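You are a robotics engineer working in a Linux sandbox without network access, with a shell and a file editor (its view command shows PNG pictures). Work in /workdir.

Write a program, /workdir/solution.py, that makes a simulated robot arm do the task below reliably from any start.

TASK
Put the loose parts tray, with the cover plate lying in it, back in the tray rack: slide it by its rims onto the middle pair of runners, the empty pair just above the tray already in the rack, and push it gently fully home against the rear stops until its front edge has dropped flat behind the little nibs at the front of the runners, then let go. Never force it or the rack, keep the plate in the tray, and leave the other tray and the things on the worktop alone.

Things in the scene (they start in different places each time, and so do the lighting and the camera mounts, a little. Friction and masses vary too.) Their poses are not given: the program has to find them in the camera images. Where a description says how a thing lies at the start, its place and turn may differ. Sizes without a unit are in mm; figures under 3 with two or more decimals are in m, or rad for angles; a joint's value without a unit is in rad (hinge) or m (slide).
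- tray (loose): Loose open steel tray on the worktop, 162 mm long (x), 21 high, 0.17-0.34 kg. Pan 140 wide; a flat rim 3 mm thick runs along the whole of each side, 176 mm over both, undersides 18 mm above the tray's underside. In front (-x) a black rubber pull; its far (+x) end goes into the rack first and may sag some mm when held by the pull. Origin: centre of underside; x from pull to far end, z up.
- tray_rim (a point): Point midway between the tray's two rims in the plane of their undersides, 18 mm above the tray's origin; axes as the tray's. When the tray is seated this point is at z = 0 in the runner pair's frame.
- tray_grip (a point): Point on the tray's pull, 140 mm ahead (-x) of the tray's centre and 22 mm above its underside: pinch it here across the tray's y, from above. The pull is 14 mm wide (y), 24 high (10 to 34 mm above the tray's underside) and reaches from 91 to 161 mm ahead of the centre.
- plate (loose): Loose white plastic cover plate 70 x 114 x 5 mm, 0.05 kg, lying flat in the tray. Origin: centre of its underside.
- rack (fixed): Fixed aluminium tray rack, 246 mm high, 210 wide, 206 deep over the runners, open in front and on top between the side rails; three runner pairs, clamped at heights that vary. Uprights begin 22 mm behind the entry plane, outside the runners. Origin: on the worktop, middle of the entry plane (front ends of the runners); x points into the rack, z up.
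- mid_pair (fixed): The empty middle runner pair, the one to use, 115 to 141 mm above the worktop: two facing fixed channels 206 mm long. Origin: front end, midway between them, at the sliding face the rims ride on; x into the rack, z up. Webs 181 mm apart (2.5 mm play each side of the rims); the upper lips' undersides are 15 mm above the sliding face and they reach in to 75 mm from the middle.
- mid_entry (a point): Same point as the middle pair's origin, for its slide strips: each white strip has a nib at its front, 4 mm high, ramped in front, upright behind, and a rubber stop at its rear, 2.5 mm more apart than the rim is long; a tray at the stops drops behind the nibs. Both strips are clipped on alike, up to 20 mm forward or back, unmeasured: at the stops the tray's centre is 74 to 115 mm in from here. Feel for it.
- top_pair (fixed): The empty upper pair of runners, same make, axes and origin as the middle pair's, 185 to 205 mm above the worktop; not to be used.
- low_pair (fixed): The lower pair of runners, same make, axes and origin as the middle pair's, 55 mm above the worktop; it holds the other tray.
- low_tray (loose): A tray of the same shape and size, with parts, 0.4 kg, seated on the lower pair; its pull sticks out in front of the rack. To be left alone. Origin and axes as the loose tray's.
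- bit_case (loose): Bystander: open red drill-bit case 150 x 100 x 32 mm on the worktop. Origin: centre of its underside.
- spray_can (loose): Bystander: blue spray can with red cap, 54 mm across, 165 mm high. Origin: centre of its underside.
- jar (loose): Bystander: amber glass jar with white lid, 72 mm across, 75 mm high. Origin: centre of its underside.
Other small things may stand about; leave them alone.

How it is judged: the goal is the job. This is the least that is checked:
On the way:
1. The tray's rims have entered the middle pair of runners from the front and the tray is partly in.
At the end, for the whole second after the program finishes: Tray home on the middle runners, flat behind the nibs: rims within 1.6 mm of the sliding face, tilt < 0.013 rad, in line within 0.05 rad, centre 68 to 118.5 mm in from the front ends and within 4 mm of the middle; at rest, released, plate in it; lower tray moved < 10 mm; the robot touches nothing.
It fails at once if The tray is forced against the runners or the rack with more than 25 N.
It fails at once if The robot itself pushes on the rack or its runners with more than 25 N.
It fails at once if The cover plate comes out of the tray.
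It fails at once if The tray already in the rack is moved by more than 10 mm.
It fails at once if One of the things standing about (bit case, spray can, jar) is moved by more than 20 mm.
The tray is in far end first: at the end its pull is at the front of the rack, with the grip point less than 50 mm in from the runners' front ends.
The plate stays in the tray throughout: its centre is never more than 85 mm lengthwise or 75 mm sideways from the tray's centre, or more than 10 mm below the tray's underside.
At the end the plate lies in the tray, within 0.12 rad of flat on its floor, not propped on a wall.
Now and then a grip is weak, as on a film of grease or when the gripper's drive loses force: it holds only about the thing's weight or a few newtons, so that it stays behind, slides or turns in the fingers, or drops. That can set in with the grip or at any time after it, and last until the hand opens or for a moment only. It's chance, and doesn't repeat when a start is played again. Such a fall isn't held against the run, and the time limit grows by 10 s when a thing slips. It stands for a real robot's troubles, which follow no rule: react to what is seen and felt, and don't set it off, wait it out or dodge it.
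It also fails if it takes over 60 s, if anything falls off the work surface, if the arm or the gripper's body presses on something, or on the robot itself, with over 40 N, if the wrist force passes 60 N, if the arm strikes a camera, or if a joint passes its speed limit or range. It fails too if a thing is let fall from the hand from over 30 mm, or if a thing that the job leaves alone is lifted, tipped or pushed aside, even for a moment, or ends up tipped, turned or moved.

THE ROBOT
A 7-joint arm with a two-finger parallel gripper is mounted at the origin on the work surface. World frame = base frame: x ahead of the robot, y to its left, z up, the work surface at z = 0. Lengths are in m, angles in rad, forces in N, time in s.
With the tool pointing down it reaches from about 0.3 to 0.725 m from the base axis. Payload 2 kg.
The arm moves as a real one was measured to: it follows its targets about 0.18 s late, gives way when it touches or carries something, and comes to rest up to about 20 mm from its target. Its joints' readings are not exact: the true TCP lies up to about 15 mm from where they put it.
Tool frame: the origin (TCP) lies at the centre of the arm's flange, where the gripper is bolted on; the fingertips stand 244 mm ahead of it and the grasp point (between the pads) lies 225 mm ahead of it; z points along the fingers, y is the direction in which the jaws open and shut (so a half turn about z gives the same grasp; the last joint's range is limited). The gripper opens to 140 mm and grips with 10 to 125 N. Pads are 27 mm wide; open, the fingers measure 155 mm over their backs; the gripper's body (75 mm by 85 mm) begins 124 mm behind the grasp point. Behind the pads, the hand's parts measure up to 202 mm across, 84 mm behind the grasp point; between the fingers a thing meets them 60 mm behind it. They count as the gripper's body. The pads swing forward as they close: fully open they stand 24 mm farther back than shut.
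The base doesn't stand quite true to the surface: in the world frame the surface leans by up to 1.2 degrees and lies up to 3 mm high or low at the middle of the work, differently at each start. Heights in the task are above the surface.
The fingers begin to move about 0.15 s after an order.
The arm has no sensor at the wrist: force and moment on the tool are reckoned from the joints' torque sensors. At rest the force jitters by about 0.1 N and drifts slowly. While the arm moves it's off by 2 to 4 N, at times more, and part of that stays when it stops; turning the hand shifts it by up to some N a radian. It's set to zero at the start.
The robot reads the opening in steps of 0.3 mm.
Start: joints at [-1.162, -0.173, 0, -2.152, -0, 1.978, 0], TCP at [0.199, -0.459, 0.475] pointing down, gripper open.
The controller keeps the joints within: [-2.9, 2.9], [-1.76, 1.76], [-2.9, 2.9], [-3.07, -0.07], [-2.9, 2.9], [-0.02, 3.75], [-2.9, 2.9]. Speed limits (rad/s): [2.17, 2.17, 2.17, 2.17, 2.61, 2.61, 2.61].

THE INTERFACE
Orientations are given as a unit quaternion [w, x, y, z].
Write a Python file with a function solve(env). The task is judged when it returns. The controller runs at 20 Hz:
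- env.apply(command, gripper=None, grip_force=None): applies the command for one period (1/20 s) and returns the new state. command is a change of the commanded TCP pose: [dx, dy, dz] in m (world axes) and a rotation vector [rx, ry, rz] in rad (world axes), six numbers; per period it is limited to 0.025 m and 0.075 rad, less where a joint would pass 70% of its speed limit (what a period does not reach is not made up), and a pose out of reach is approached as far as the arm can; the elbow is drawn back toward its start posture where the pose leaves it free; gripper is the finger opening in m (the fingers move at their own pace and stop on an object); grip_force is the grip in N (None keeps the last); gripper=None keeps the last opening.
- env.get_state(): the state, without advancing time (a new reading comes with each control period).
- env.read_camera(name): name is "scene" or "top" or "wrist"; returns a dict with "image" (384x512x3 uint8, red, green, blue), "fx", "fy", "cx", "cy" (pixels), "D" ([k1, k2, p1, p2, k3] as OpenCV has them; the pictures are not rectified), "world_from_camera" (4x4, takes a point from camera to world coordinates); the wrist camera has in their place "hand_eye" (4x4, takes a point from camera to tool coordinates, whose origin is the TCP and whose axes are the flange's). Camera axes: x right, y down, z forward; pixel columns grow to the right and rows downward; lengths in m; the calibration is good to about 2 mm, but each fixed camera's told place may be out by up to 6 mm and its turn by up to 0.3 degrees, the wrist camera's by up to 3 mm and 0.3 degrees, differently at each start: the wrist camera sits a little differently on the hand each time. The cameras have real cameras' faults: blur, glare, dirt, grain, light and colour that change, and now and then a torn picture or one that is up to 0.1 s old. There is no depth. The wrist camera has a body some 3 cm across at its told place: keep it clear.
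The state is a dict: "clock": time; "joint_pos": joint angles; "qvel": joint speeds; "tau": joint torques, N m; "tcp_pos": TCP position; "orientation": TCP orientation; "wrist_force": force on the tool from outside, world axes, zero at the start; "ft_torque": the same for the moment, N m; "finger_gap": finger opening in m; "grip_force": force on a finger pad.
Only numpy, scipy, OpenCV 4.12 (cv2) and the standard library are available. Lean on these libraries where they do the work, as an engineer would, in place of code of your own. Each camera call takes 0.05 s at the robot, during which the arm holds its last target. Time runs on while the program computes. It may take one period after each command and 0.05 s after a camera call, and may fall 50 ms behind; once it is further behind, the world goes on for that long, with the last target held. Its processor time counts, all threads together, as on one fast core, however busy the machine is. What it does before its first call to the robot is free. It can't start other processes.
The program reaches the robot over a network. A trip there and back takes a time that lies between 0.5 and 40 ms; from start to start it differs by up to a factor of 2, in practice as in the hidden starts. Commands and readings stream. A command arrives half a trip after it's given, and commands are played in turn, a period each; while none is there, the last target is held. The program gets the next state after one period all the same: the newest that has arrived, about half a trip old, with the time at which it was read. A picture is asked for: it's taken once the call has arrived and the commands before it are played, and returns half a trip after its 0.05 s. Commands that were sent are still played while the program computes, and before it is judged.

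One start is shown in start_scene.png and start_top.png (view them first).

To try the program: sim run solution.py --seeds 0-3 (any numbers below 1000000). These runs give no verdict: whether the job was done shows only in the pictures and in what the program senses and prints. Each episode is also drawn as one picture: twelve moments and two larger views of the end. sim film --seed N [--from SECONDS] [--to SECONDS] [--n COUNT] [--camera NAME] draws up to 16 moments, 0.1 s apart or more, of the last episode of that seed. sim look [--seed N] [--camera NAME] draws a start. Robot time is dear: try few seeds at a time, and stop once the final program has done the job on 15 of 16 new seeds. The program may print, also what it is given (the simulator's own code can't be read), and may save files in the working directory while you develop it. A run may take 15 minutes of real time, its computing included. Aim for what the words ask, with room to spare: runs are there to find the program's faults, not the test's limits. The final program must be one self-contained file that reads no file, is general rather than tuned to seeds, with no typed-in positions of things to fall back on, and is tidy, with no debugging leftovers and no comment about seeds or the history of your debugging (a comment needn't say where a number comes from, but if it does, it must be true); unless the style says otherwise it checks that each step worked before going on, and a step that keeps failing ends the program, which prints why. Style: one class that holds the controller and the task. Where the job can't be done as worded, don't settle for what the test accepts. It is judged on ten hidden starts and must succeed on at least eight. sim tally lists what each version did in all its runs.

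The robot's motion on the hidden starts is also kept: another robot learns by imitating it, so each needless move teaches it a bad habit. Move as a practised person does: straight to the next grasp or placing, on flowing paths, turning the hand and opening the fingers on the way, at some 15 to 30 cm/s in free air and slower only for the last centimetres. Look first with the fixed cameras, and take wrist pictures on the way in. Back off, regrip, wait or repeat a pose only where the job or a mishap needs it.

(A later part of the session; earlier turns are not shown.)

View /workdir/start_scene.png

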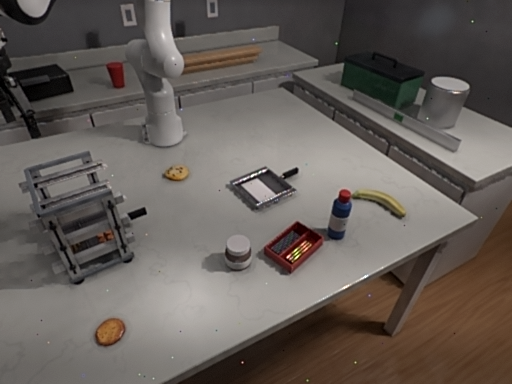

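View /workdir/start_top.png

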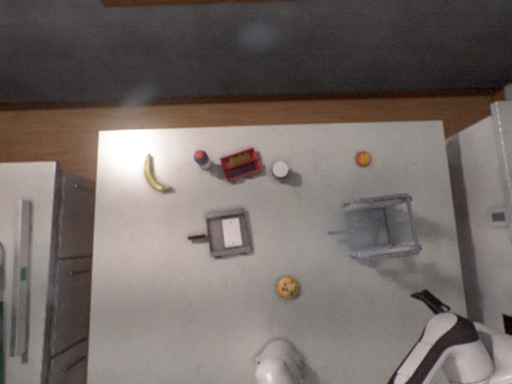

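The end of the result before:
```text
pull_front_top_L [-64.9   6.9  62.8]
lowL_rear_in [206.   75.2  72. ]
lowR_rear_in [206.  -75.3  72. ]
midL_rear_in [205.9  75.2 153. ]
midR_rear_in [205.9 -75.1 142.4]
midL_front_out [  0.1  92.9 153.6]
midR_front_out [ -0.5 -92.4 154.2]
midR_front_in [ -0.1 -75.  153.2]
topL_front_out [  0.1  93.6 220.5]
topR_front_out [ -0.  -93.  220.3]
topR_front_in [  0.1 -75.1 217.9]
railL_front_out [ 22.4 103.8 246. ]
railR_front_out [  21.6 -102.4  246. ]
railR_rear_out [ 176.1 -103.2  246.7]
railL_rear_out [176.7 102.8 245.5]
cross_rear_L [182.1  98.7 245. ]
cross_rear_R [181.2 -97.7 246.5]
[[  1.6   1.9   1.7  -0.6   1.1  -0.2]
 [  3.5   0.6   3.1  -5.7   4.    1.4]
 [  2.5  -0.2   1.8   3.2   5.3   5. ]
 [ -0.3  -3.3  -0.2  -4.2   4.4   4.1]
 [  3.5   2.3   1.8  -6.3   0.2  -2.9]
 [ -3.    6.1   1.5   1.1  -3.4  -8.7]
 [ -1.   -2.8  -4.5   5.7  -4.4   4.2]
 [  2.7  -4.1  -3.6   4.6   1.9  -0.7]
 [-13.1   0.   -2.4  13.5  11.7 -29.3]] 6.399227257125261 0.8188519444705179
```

```bash
cd /workdir; cat > dev/m2.py <<'E'
import sys; sys.path.insert(0,'dev')
from model import *; import pickle
from scipy.optimize import least_squares
from scipy.ndimage import map_coordinates
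log,pics=pickle.load(open('data/ex1.pkl','rb')); Tw=pickle.load(open('data/rack1.pkl','rb'))
d=dict(DIM); d.update(mid=136,top=203,lowx=96,r0=22,r1=177,ry1=103,c0=171,c1=182,cy=98,u2=157,u3=177,uy1=103,b0=15,b1=185,by1=103)
ids=[1,3,4,5,6,7,8,9,10,11,12,13,14,15]
cams={i:np.linalg.inv(Tw)@T_of(pics[i]['state'])@pics[i]['hand_eye'] for i in ids}; cams0=dict(cams)
def match(c,Tc,d,R):
    B,E=edges(rack_boxes(d)); idx=[];t=[]
    for k,e in enumerate(E):
        L=np.linalg.norm(e[1]-e[0])
        if L<.008: continue
        n=max(1,int(L/.012)); idx+=[k]*n; t+=list((np.arange(n)+.5)/n)
    idx=np.array(idx);t=np.array(t); D=E[idx,1]-E[idx,0]; P=E[idx,0]+D*t[:,None]; D/=np.linalg.norm(D,axis=1)[:,None]
    q=(P-Tc[:3,3])@Tc[:3,:3]; uv=proj(c,Tc,P)
    ok=visible(P,Tc[:3,3],B)&(q[:,2]>0)&(np.hypot(q[:,0],q[:,1])<1.5*q[:,2])&(uv>6).all(1)&(uv[:,0]<505)&(uv[:,1]<204)
    idx,t,P,D,uv=idx[ok],t[ok],P[ok],D[ok],uv[ok]
    tg=proj(c,Tc,P+D*.001)-uv; u=tg/np.linalg.norm(tg,axis=1)[:,None]; n=np.c_[-u[:,1],u[:,0]]
    s=np.arange(-R-1,R+1.01,.25)
    G=uv[:,None,None]+n[:,None,None]*s[None,:,None,None]+tg[:,None,None]*np.linspace(-4,4,5)[None,None,:,None]
    g=map_coordinates(c['image'].astype(float).mean(2),[G[...,1],G[...,0]],order=3).mean(2)
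    gr=np.abs(g[:,8:]-g[:,:-8]+ g[:,6:-2]-g[:,2:-6]); s=s[4:-4]
    k=(gr*np.exp(-(s/R)**2/2)).argmax(1); a=gr[np.arange(len(k)),k]; ok=(a>12)&(k>0)&(k<len(s)-1)
    return idx[ok],t[ok],(uv+n*s[k][:,None])[ok],n[ok],np.minimum(a[ok]/50,1)
free=[k for k in d if k not in ('low','yin','H','L')]
for it,R in enumerate((6,5,4,3,3,2,2,2,1.5,1.5,1.5)):
    M={i:match(pics[i],cams[i],d,R) for i in ids}; fr=free if it>3 else []
    def res(v):
        dd=dict(d); dd.update({k:d[k]+x for k,x in zip(fr,v)}); E=edges(rack_boxes(dd))[1]; r=[v[:len(fr)]/3]
        for j,i in enumerate(ids):
            idx,t,uv,n,w=M[i]; P=E[idx,0]+(E[idx,1]-E[idx,0])*t[:,None]
            x=v[len(fr)+6*j:][:6]; r+=[((proj(pics[i],cams[i]@se3(x/1e3),P)-uv)*n).sum(1)*w,x/10]
        return np.concatenate(r)
    v=least_squares(res,np.zeros(len(fr)+6*len(ids)),loss='cauchy',f_scale=R/4,max_nfev=6).x
    d.update({k:d[k]+x for k,x in zip(fr,v)})
    for j,i in enumerate(ids): cams[i]=cams[i]@se3(v[len(fr)+6*j:][:6]/1e3)
print({k:round(float(x),1) for k,x in d.items()})
np.set_printoptions(precision=1,suppress=True)
for i in ids:
    T=cams0[i]@np.linalg.inv(cams[i]); print(i,(T@[0,0,.136,1])[:3]*1e3-[0,0,136],Ro.from_matrix(T[:3,:3]).as_rotvec()*1e3)
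pickle.dump((d,cams),open('data/m2.pkl','wb'))
z=lambda i,x:overlay(pics[i],cams[i],rack_boxes(d),crop=(x,0,300,240))
cv2.imwrite('pics/o.png',np.vstack([np.hstack([z(14,130),z(5,100)]),np.hstack([z(7,150),z(11,100)])])[...,::-1])
E
time python3 dev/m2.py
```

View /workdir/pics/o.png

```text
{'mid': 136.0, 'top': 202.5, 'low': 55.0, 'lowx': 93.3, 'lip': 16.3, 'yin': 75.0, 'yout': 94.0, 'bot': -5.6, 'u0': 22.3, 'u1': 47.7, 'u2': 161.4, 'u3': 177.1, 'uy0': 96.0, 'uy1': 101.8, 'r0': 22.0, 'r1': 176.9, 'rz': 234.2, 'ry0': 94.0, 'ry1': 103.1, 'c0': 172.2, 'c1': 181.9, 'cy': 98.3, 'H': 246.0, 'bz0': 5.0, 'bz1': 15.1, 'b0': 15.3, 'b1': 184.4, 'by0': 94.4, 'by1': 104.0, 'wall': 1.8, 'L': 206.0, 'ylow': 75.6, 'pin': 67.0}
1 [3.  5.2 6.2] [ 7.5 -5.2 -5.1]
3 [0.7 3.8 4.5] [-0.1 -5.4 -1.1]
4 [0.8 2.2 2.9] [ 1.1 -7.4 -0.4]
5 [-1.   5.   4.9] [ 5.4 -5.5  4.7]
6 [-0.8  6.   6.2] [ 5.8 -3.6  4.9]
7 [-4.5  2.2  1.2] [1.3 3.2 6.1]
8 [-2.5  0.6 -0.1] [-2.1 -3.1  0.8]
9 [4.4 2.4 4.4] [ -1.8 -11.2  -3.5]
10 [ 5.  -0.1  2.6] [-2.2 -8.  -7.1]
11 [ 5.6 -3.9  0.4] [-7.2 -2.3 -8.7]
12 [ 2.1 -4.9  1.7] [-10.3   7.1  -5.5]
13 [-0.1  1.5  1.3] [59.4 -4.8 -4.7]
14 [-3.8 -2.5 -5.2] [-4.  -1.2 -5.5]
15 [ 3.4 -2.1  1.1] [ -2.9  -3.6 -17.5]

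real	0m42.575s
user	1m21.653s
sys	0m1.696s
```

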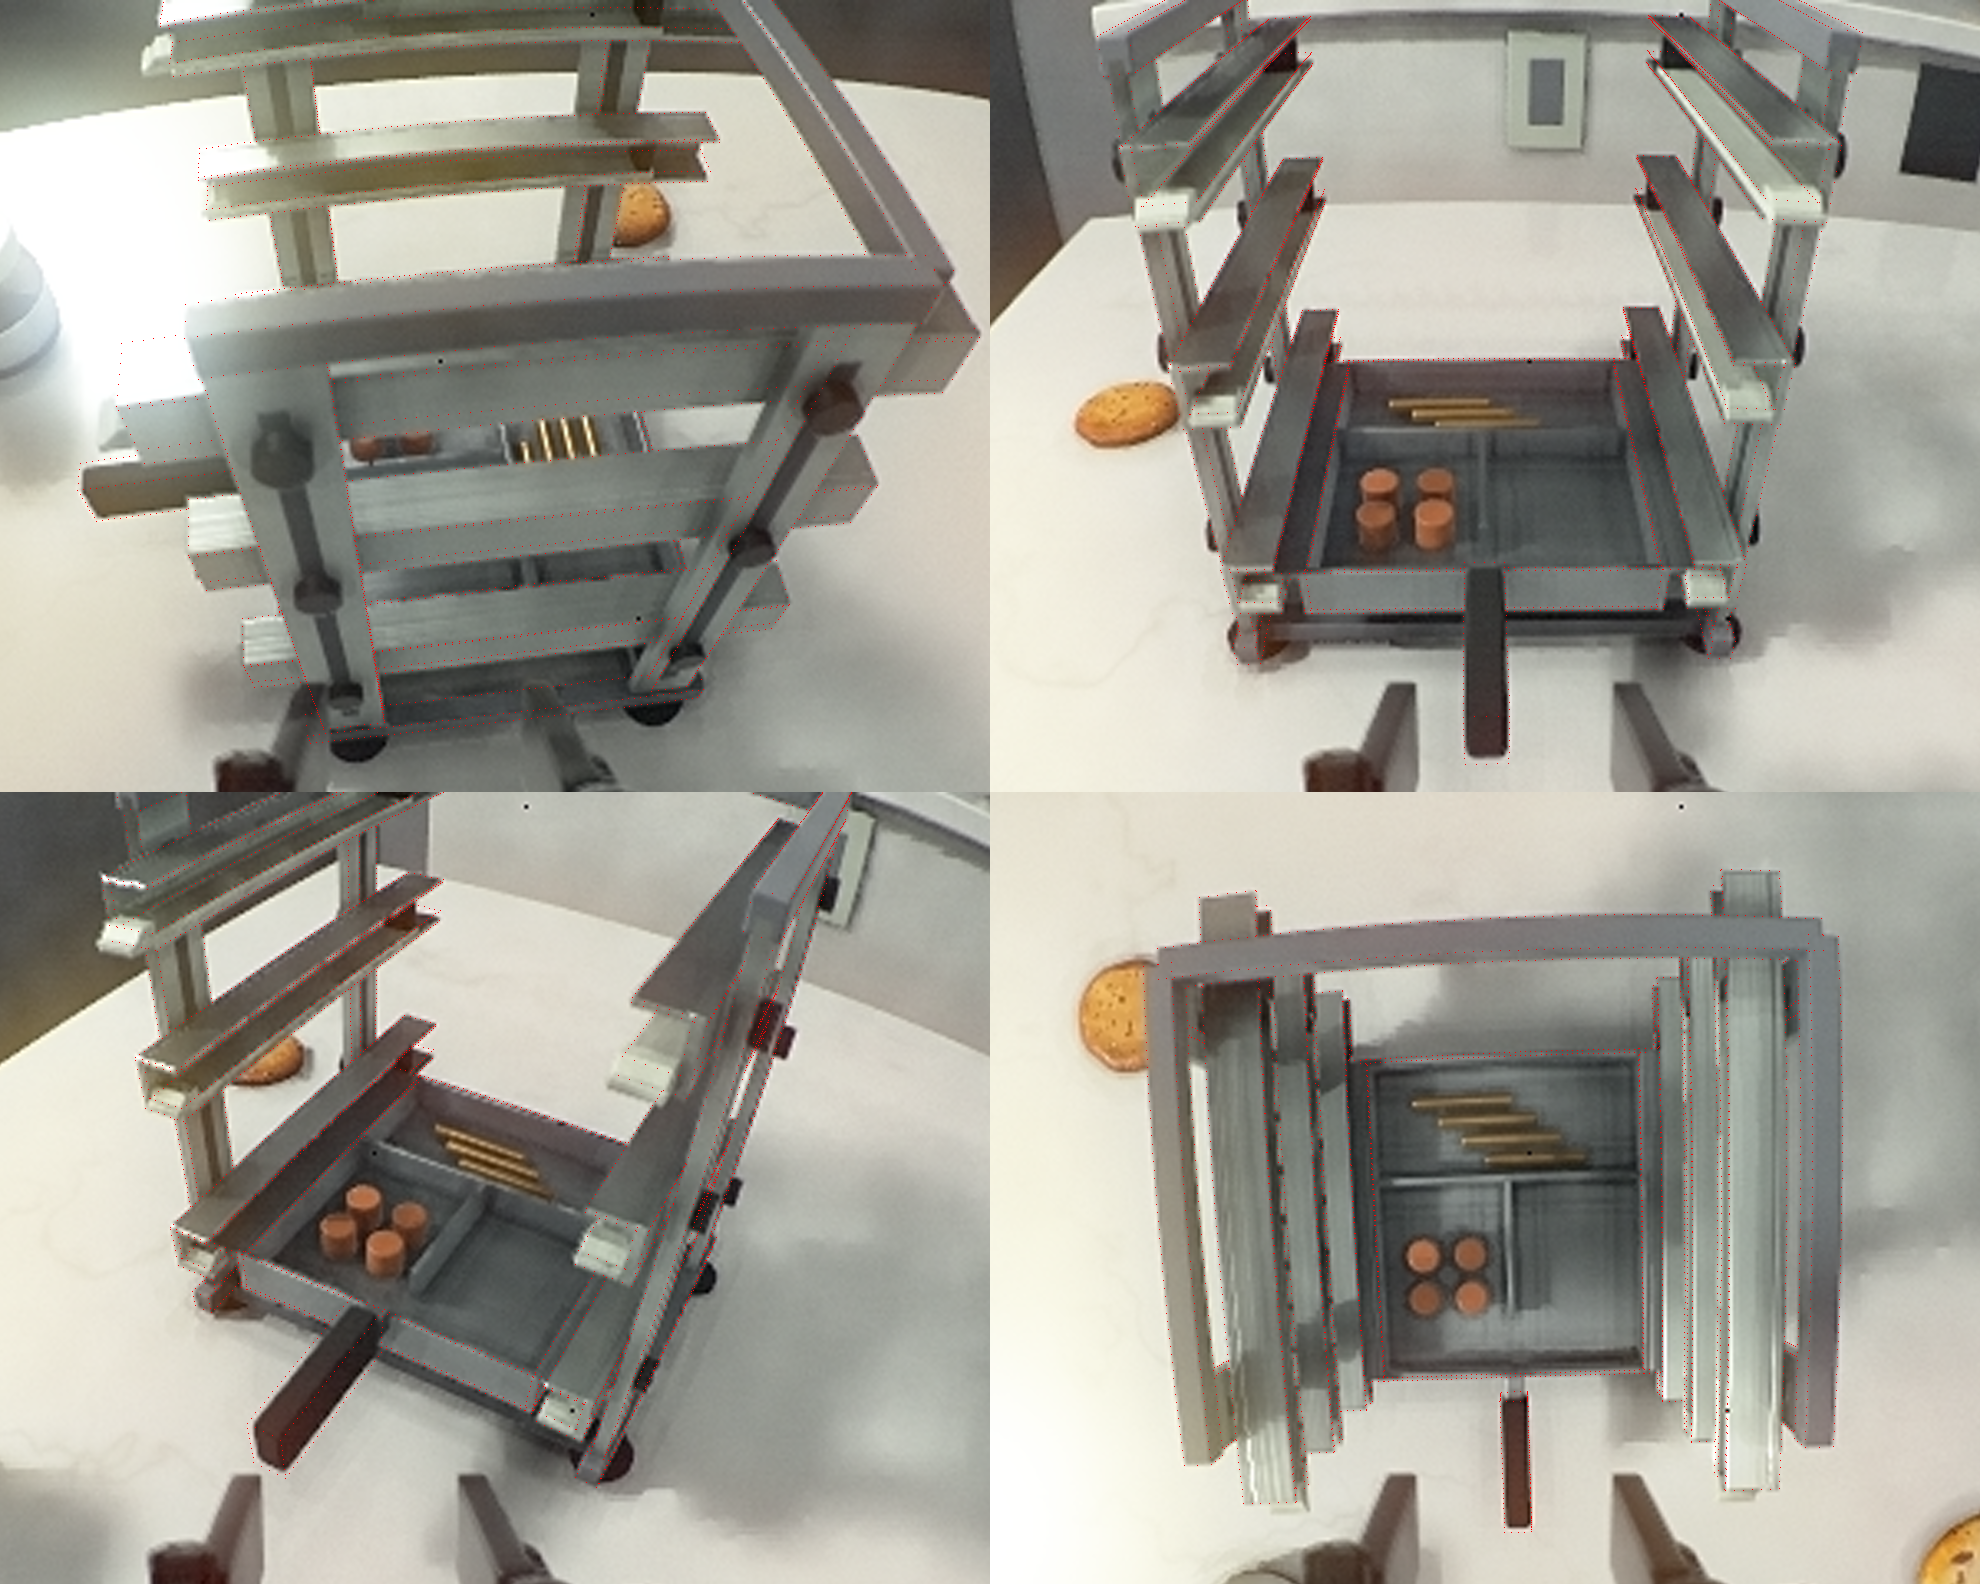

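```bash
cd /workdir; python3 -c "import matplotlib" ; cat > dev/kin.py <<'E'
import numpy as np, cv2
DH=[(0,.333,0),(0,0,-1),(0,.316,1),(.0825,0,1),(-.0825,.384,-1),(0,0,1),(.088,.107,1)]
def fk(q):
    T=np.eye(4); Z=[];O=[]
    for (a,d,s),t in zip(DH,q):
        ca=1-abs(s); c,n=np.cos(t),np.sin(t)
        T=T@np.array([[c,-n,0,a],[n*ca,c*ca,-s,-s*d],[n*s,c*s,ca,ca*d],[0,0,0,1]]); Z.append(T[:3,2]);O.append(T[:3,3])
    Z=np.array(Z);O=np.array(O)
    return T,np.vstack([np.cross(Z,T[:3,3]-O).T,Z.T])
def plot(panels,fn,t=None,W=1800,H=200):
    cols=[(0,0,220),(0,150,0),(220,0,0),(0,160,200),(200,0,200),(150,150,0),(0,0,0)]; out=[]
    for name,Y in panels:
        Y=np.array(Y,float).reshape(len(Y),-1); im=np.full((H,W,3),255,np.uint8); lo,hi=np.nanmin(Y),np.nanmax(Y)+1e-9
        tt=np.arange(len(Y))*.05 if t is None else np.array(t); X=50+(tt-tt[0])/(tt[-1]-tt[0])*(W-60); y=lambda v:H-8-(v-lo)/(hi-lo)*(H-16)
        for s in range(int(np.ceil(tt[0])),int(tt[-1])+1):
            x=int(np.interp(s,tt,X)); cv2.line(im,(x,0),(x,H),(225,225,225)); cv2.putText(im,str(s),(x,H-2),0,.35,(90,90,90))
        st=10**np.floor(np.log10((hi-lo)/2)); st*=1 if (hi-lo)/st<9 else 2
        for v in np.arange(np.ceil(lo/st),hi/st)*st:
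            cv2.line(im,(50,int(y(v))),(W,int(y(v))),(225,225,225) if abs(v)>1e-9 else (150,150,150)); cv2.putText(im,'%.3g'%v,(0,int(y(v))+4),0,.38,(0,0,0))
        for k in range(Y.shape[1]): cv2.polylines(im,[np.c_[X,y(np.nan_to_num(Y[:,k]))].astype(np.int32)],False,cols[k%7],1,cv2.LINE_AA)
        cv2.putText(im,name,(60,14),0,.5,(0,0,0)); im[-1]=0; out.append(im)
    cv2.imwrite(fn,np.vstack(out))
E
cat > dev/dyn.py <<'E'
import sys; sys.path.insert(0,'dev')
from model import *; from kin import *; import pickle
log,pics=pickle.load(open('data/ex1.pkl','rb')); log=log[:480]
print(fk(log[100][0]['joint_pos'])[0]-T_of(log[100][0]))
print(np.unique(np.round(np.diff([l[0]['clock'] for l in log]),3),return_counts=True))
E=[];V=[];F=[];Q=[]
for s,p,q in log:
    T,J=fk(s['joint_pos']); e=np.r_[p-s['tcp_pos'],(Ro.from_quat(q)*Ro.from_matrix(T_of(s)[:3,:3]).inv()).as_rotvec()]
    E.append(np.linalg.pinv(J)@e); V.append(s['qvel']); F.append(s['wrist_force'])
E=np.array(E);V=np.array(V)
P=[]
for j in range(7):
    A=np.c_[V[:,j],np.tanh(V[:,j]/.02),np.gradient(V[:,j],.05),np.ones(len(V))]; m=abs(V[:,j])>.03
    c=np.linalg.lstsq(A[m],E[m,j],rcond=None)[0]; print(j,c.round(4),(A@c-E[:,j])[m].std())
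    P.append((f'j{j+1} err-lag*v, v/20',np.c_[E[:,j]-c[0]*V[:,j]-c[2]*A[:,2],V[:,j]/20]))
plot(P+[('F',F)],'pics/o.png')
E
python3 dev/dyn.py
```

View /workdir/pics/o.png

```text
[[ 2.94902991e-17 -1.11022302e-16  7.71951947e-17 -1.59374052e-08]
 [-8.88178420e-16  1.21430643e-17 -1.44328993e-15 -1.54600631e-05]
 [-1.44328993e-15  1.62196645e-16  8.88178420e-16 -3.02817799e-05]
 [ 0.00000000e+00  0.00000000e+00  0.00000000e+00  0.00000000e+00]]
(array([0.05 , 0.117, 0.125]), array([469,   5,   5]))
0 [ 0.1562 -0.0046  0.0204  0.0014] 0.010306693195860037
1 [ 0.23    0.0225  0.029  -0.0097] 0.009099843182048092
2 [ 0.1997 -0.0077  0.0008  0.003 ] 0.01392466986729071
3 [ 0.2437  0.0252  0.0261 -0.0063] 0.013576540536086625
4 [ 0.1815  0.0153  0.0114 -0.0085] 0.00582232686579023
5 [ 0.2044  0.0185  0.013  -0.0056] 0.013099831122852389
6 [0.197  0.0243 0.0155 0.0022] 0.009375386819346595
Traceback (most recent call last):
  File "<string>", line 1, in <module>
    import matplotlib
ModuleNotFoundError: No module named 'matplotlib'
```

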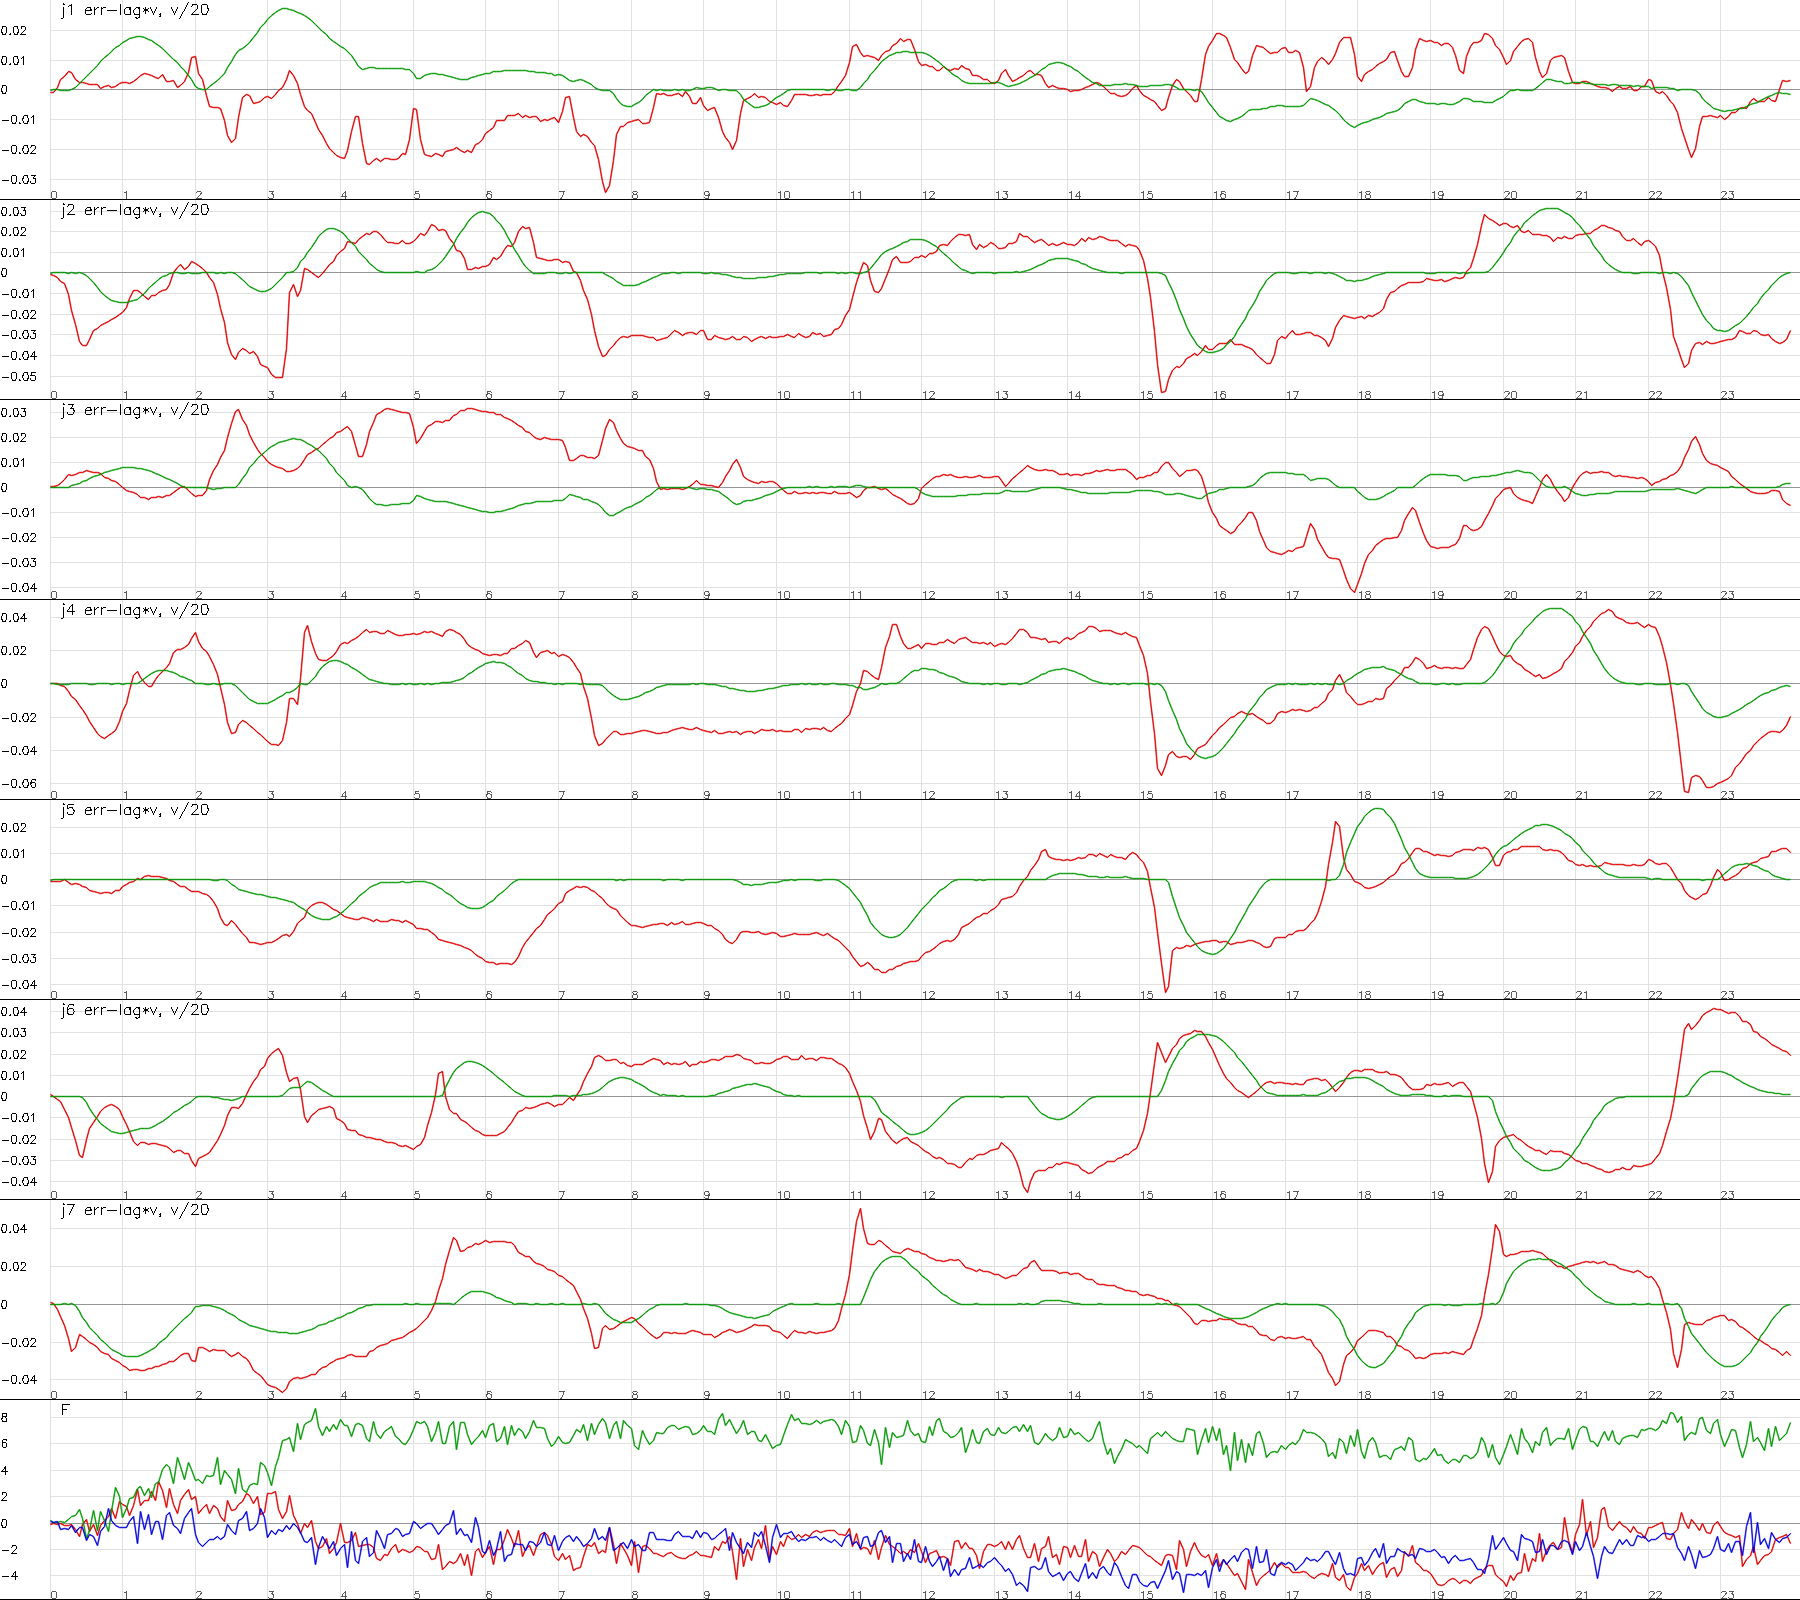

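```bash
cd /workdir; cat > dev/dyn2.py <<'E'
import sys; sys.path.insert(0,'dev')
from model import *; from kin import *; import pickle
from scipy.optimize import least_squares
np.set_printoptions(precision=3,suppress=True,linewidth=150)
log,pics=pickle.load(open('data/ex1.pkl','rb')); log=log[:500]
Q=np.array([l[0]['joint_pos'] for l in log]); V=np.array([l[0]['qvel'] for l in log]); t=np.array([l[0]['clock'] for l in log])
q0=np.array([-1.162,-.173,0,-2.152,0,1.978,0]); T0=T_of(log[0][0])
def ik(al):
    q=q0.copy(); out=[]; off=fk(q0)[0][:3,3]-log[0][1]
    for s,p,r in log:
        T,J=fk(q); Ji=np.linalg.pinv(J); q=q+al*(np.eye(7)-Ji@J)@(q0-q)
        for k in range(3):
            T,J=fk(q); e=np.r_[p+off-T[:3,3],(Ro.from_quat(r)*Ro.from_matrix(T[:3,:3]).inv()).as_rotvec()]; q=q+np.linalg.pinv(J)@e
        out.append(q)
    return np.array(out)
best=[]
for al in (.01,.015,.02,.025,.03,.04,.05,.1):
    Qt=ik(al); e=(Qt-Q-.19*V); print(al,e.std(0)); best.append((e[:,[0,2]].std(),al))
al=min(best)[1]; Qt=ik(al)
Js=np.array([fk(q)[1] for q in Q]); A=np.gradient(V,t,axis=0)
Kq0=np.array([40,30,50,25,35,25,10.])
def tq(x):
    kx,kr,dx,dr,dl=x[:5]; Kq=x[5:12]; Dq=x[12:19]; f=x[19:26]; b=x[26:33]; m=x[33]; I=x[34:41]
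    Qd=np.array([np.interp(t-dl,t,Qt[:,j]) for j in range(7)]).T
    E=Qd-Q; Jm=lambda a,b,E:np.einsum('nij,ni->nj',Js,np.r_[[a]*3,[b]*3]*np.einsum('nij,nj->ni',Js,E))
    return Kq*E+Jm(kx,kr,E)-Dq*V-Jm(dx,dr,V)-Jm(m,0,A)-I*A-b,f
M=abs(V)>.03
x0=np.r_[400,15,37,2,.04,Kq0,4,6,5,5,3,2,1,[.6]*7,[0]*7,3,[.3]*7]
def res(x):
    T,f=tq(x); return np.r_[(T-f*np.sign(V))[M],(x[5:12]-Kq0)*PW]
for PW in (10,):
    o=least_squares(res,x0,loss='soft_l1',f_scale=.2,x_scale=np.abs(x0)+.1); x=o.x; print(x[:5]); print(x[5:33].reshape(4,7)); print(x[33:],o.fun.std())
T,f=tq(x); plot([(f'j{j+1}',np.c_[T[:,j],np.clip(V[:,j]*5,-1,1)]) for j in range(7)],'pics/o.png')
E
python3 dev/dyn2.py
```

View /workdir/pics/o.png

```text
0.01 [0.21  0.046 0.224 0.039 0.124 0.101 0.083]
0.015 [0.21  0.046 0.223 0.039 0.124 0.1   0.082]
0.02 [0.213 0.046 0.224 0.039 0.123 0.099 0.082]
0.025 [0.217 0.046 0.226 0.039 0.123 0.099 0.082]
0.03 [0.221 0.046 0.229 0.039 0.123 0.099 0.082]
0.04 [0.227 0.046 0.234 0.039 0.123 0.099 0.082]
0.05 [0.233 0.046 0.238 0.039 0.123 0.099 0.082]
0.1 [0.247 0.046 0.249 0.039 0.122 0.099 0.082]
[-5.334 -0.836 -3.965 -0.072  0.014]
[[ 0.315 29.988  0.493 24.994  0.909  2.36   9.938]
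 [ 1.064  7.301  0.766  6.033  0.393  0.071  1.669]
 [-0.029  0.893 -0.04   0.599 -0.076  0.157  0.739]
 [-0.197  0.383  0.249  0.358 -0.046 -0.157  0.403]]
[-0.095  0.041  0.395 -0.033  0.332  0.047 -0.087 -0.08 ] 17.125990381236644
```

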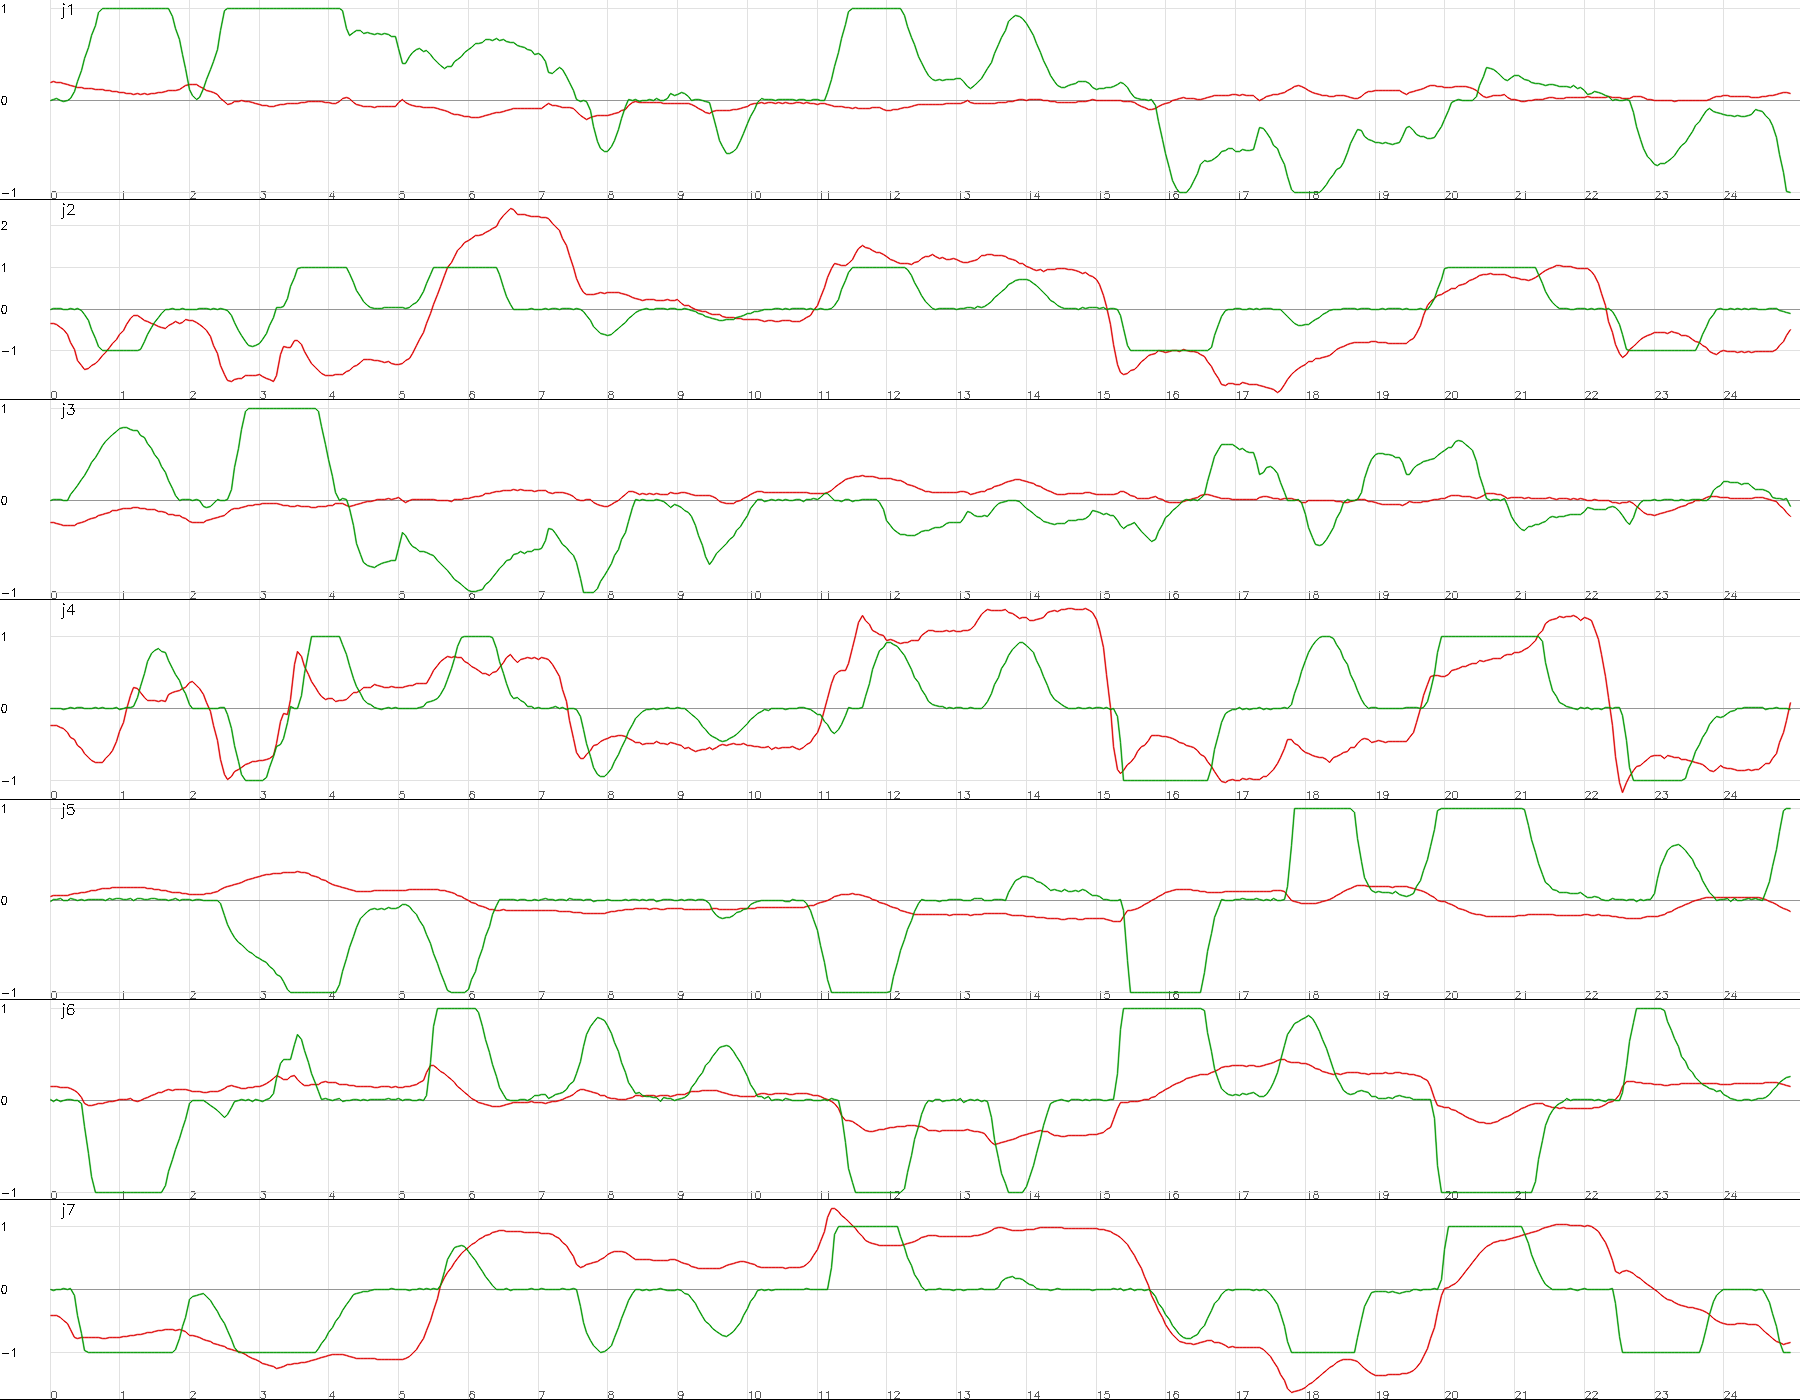

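```bash
cd /workdir; cat > dev/dyn3.py <<'E'
import sys; sys.path.insert(0,'dev')
from model import *; from kin import *; import pickle
from scipy.optimize import least_squares
np.set_printoptions(precision=3,suppress=True,linewidth=150)
log,pics=pickle.load(open('data/ex1.pkl','rb')); log=log[:500]
Q=np.array([l[0]['joint_pos'] for l in log]); V=np.array([l[0]['qvel'] for l in log]); t=np.array([l[0]['clock'] for l in log])
Js=np.array([fk(q)[1] for q in Q]); A=np.gradient(V,t,axis=0); Ji=np.linalg.pinv(Js); N=np.linalg.svd(Js)[2][:,-1]; N*=np.sign(N[:,:1])
def err(k):
    return np.array([np.r_[log[max(i-k,0)][1]-s['tcp_pos'],(Ro.from_quat(log[max(i-k,0)][2])*Ro.from_matrix(T_of(s)[:3,:3]).inv()).as_rotvec()] for i,(s,p,q) in enumerate(log)])
e0,e1=err(0),err(1)
Kq0=np.array([40,30,50,25,35,25,10.]); M=abs(V)>.03
def tq(x):
    kx,kr,dx,dr,dl=x[:5]; Kq=x[5:12]; Dq=x[12:19]; f=x[19:26]; b=x[26:33]; m=x[33]; I=x[34:41]
    E=np.einsum('nij,nj->ni',Ji,e0+(e1-e0)*dl); Jm=lambda a,b,E:np.einsum('nij,ni->nj',Js,np.r_[[a]*3,[b]*3]*np.einsum('nij,nj->ni',Js,E))
    T=Kq*E+Jm(kx,kr,E)-Dq*V-Jm(dx,dr,V)-Jm(m,0,A)-I*A-b
    n=Kq*N; a=((T-f*np.sign(V))*n*M).sum(1)/((n*n*M).sum(1)+1)
    return T-a[:,None]*n,f,a
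x0=np.r_[400,15,37,2,.5,Kq0,4,6,5,5,3,2,1,[.6]*7,[0]*7,3,[.3]*7]
def res(x):
    T,f,a=tq(x); return np.r_[(T-f*np.sign(V))[M],(x[5:12]-Kq0)*1000,(x[12:19]-x0[12:19])*PW]
for PW in (0.,10):
    o=least_squares(res,x0,loss='soft_l1',f_scale=.2,x_scale=np.abs(x0)+.1); x=o.x; print(x[:5]); print(x[5:33].reshape(4,7)); print(x[33:],o.fun.std())
T,f,a=tq(x); plot([(f'j{j+1}',np.c_[T[:,j],np.clip(V[:,j]*5,-1,1)]) for j in range(7)]+[('null',np.c_[-a,(N*V).sum(1)*.2,Q[:,2]/5])],'pics/o.png')
E
python3 dev/dyn3.py
```

View /workdir/pics/o.png

```text
[74.523  1.406 -0.096  0.134  2.301]
[[40.    30.    50.    25.    35.    25.    10.   ]
 [ 4.286  4.661  5.197  3.995  2.603  2.028  0.951]
 [ 0.38   0.709  0.26   0.678  0.585  0.485  0.227]
 [-0.001 -0.423 -0.076  0.08  -0.24  -0.15   0.016]]
[-0.026  0.251  0.333  0.142  0.058 -0.103 -0.131 -0.014] 0.13248318755593505
[143.427   3.12    7.242   0.412   1.988]
[[40.    30.    50.    25.    35.    25.    10.   ]
 [ 4.005  5.596  5.004  4.967  2.998  2.009  1.002]
 [ 0.549  0.703  0.444  0.68   0.61   0.543  0.269]
 [-0.03  -0.628 -0.036  0.206 -0.257 -0.152  0.026]]
[ 0.576  0.276  0.521  0.197  0.125 -0.049 -0.066  0.01 ] 0.17239479094499144
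```

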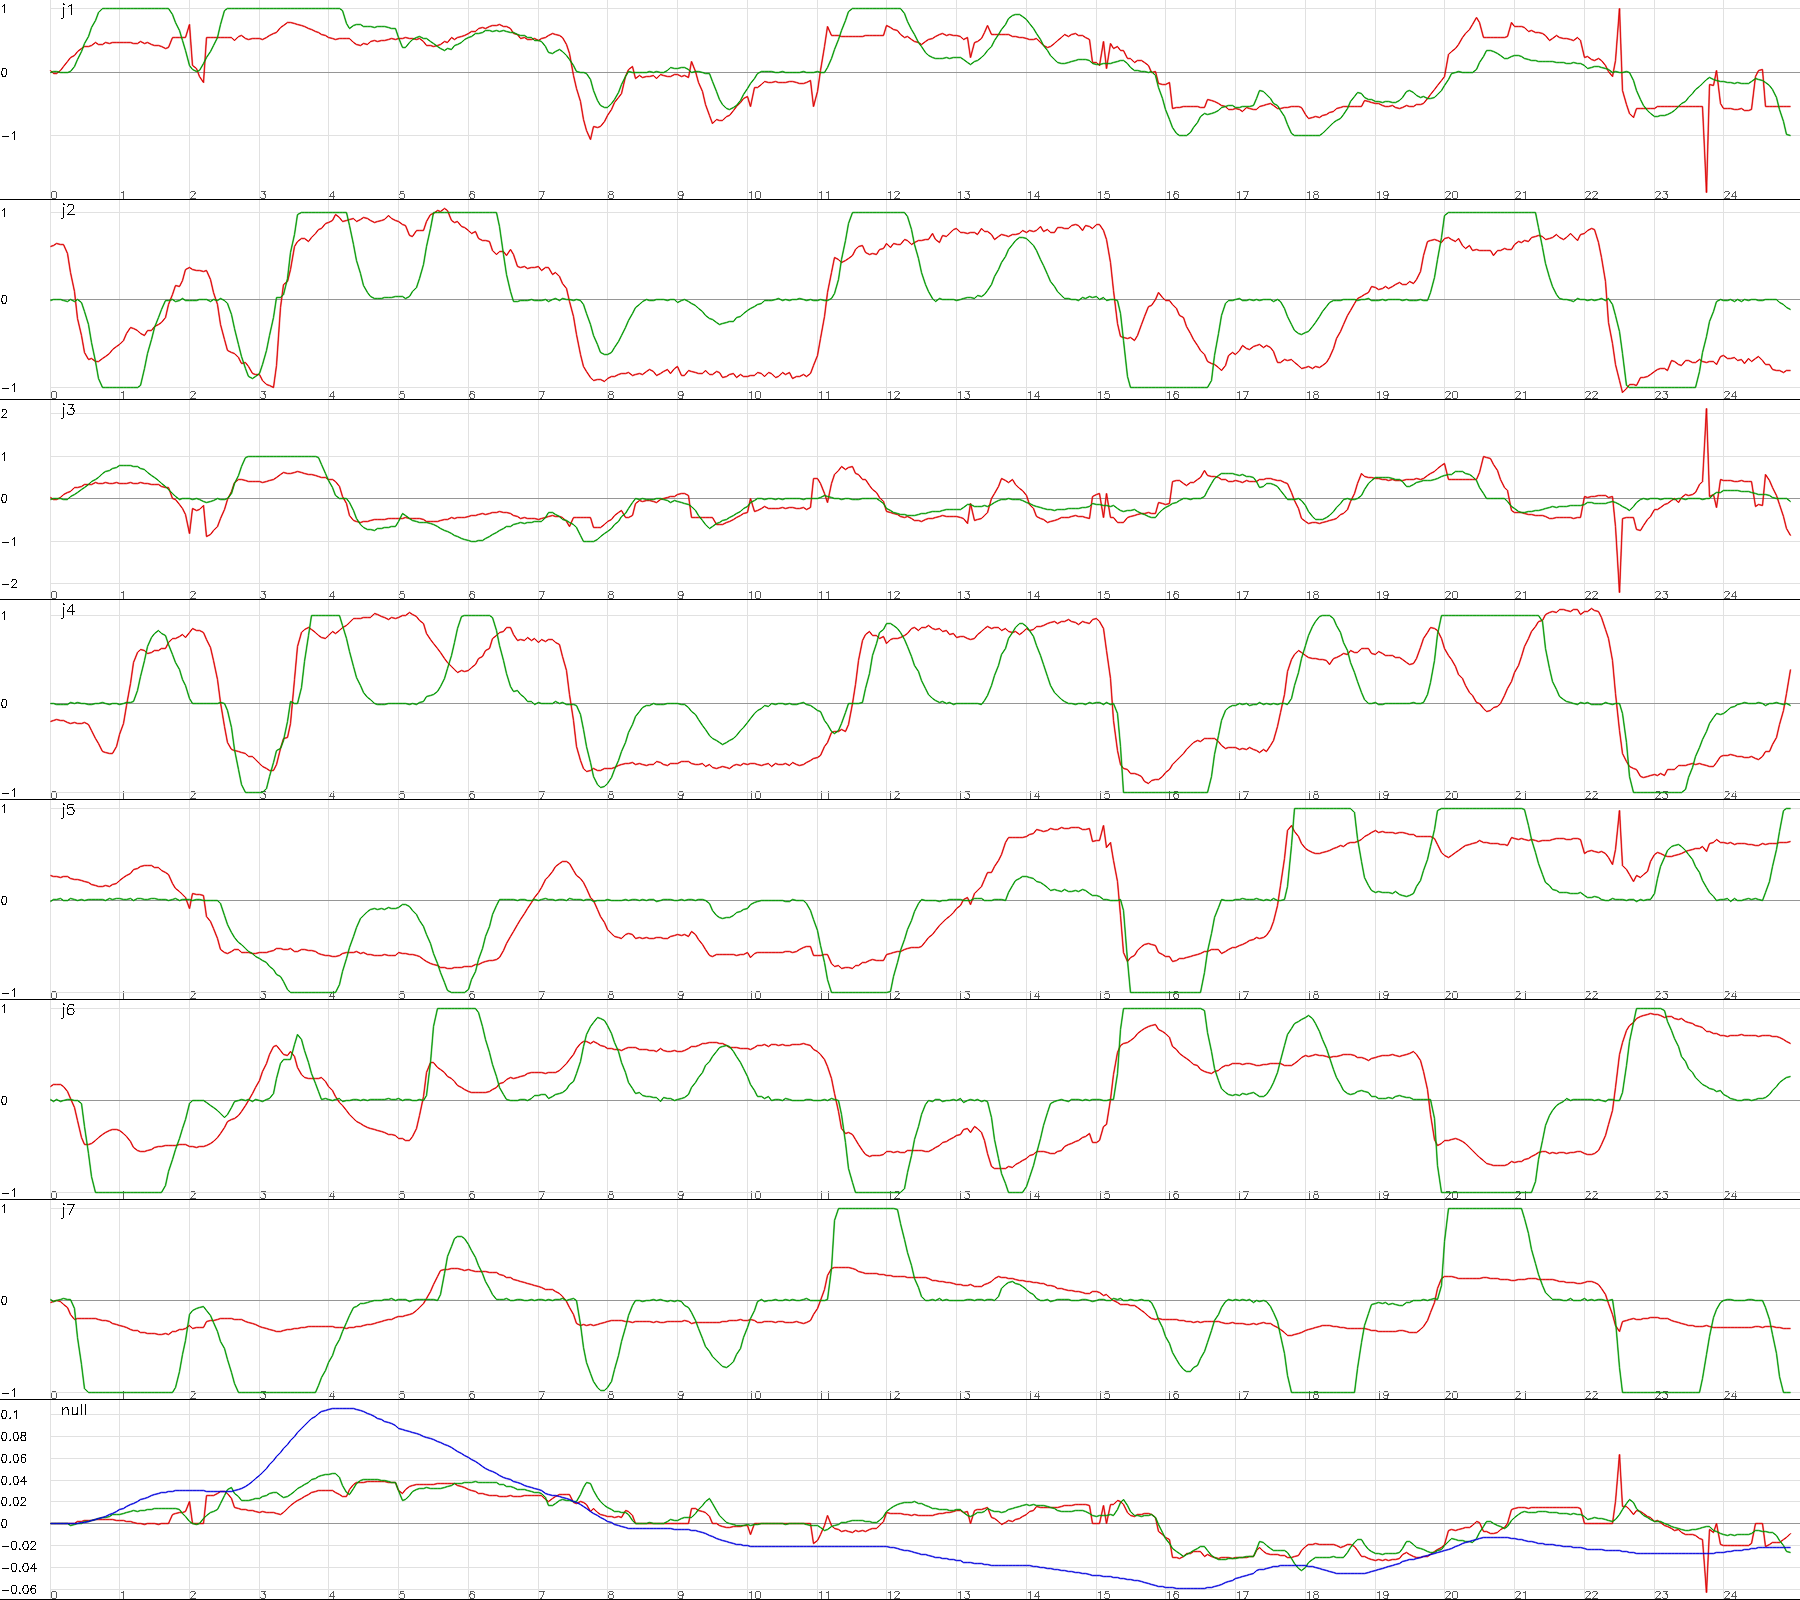

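```bash
cd /workdir; cat > dev/dyn4.py <<'E'
import sys; sys.path.insert(0,'dev')
from model import *; from kin import *; import pickle
from scipy.optimize import least_squares
np.set_printoptions(precision=3,suppress=True,linewidth=150)
log,pics=pickle.load(open('data/ex1.pkl','rb')); log=log[:560]
Q=np.array([l[0]['joint_pos'] for l in log]); V=np.array([l[0]['qvel'] for l in log])
q0=np.array([-1.162,-.173,0,-2.152,0,1.978,0])
Js=np.array([fk(q)[1] for q in Q]);N=np.linalg.svd(Js)[2][:,-1]; N*=np.sign(N[:,:1])
n=(N*V).sum(1); A=N*(q0-Q)
w=np.linalg.lstsq(A,n,rcond=None)[0]; print(w,(A@w-n).std(),n.std())
w2=np.linalg.lstsq(A[:,[2]],n,rcond=None)[0]; print(w2,(A[:,[2]]@w2-n).std())
plot([('n',np.c_[n,A@w])],'pics/o.png')
E
python3 dev/dyn4.py
```

```text
[-0.001  0.351  0.661  1.242  0.613  0.256  0.044] 0.027367421740248043 0.09678683682837323
[0.486] 0.06346517937050296
```

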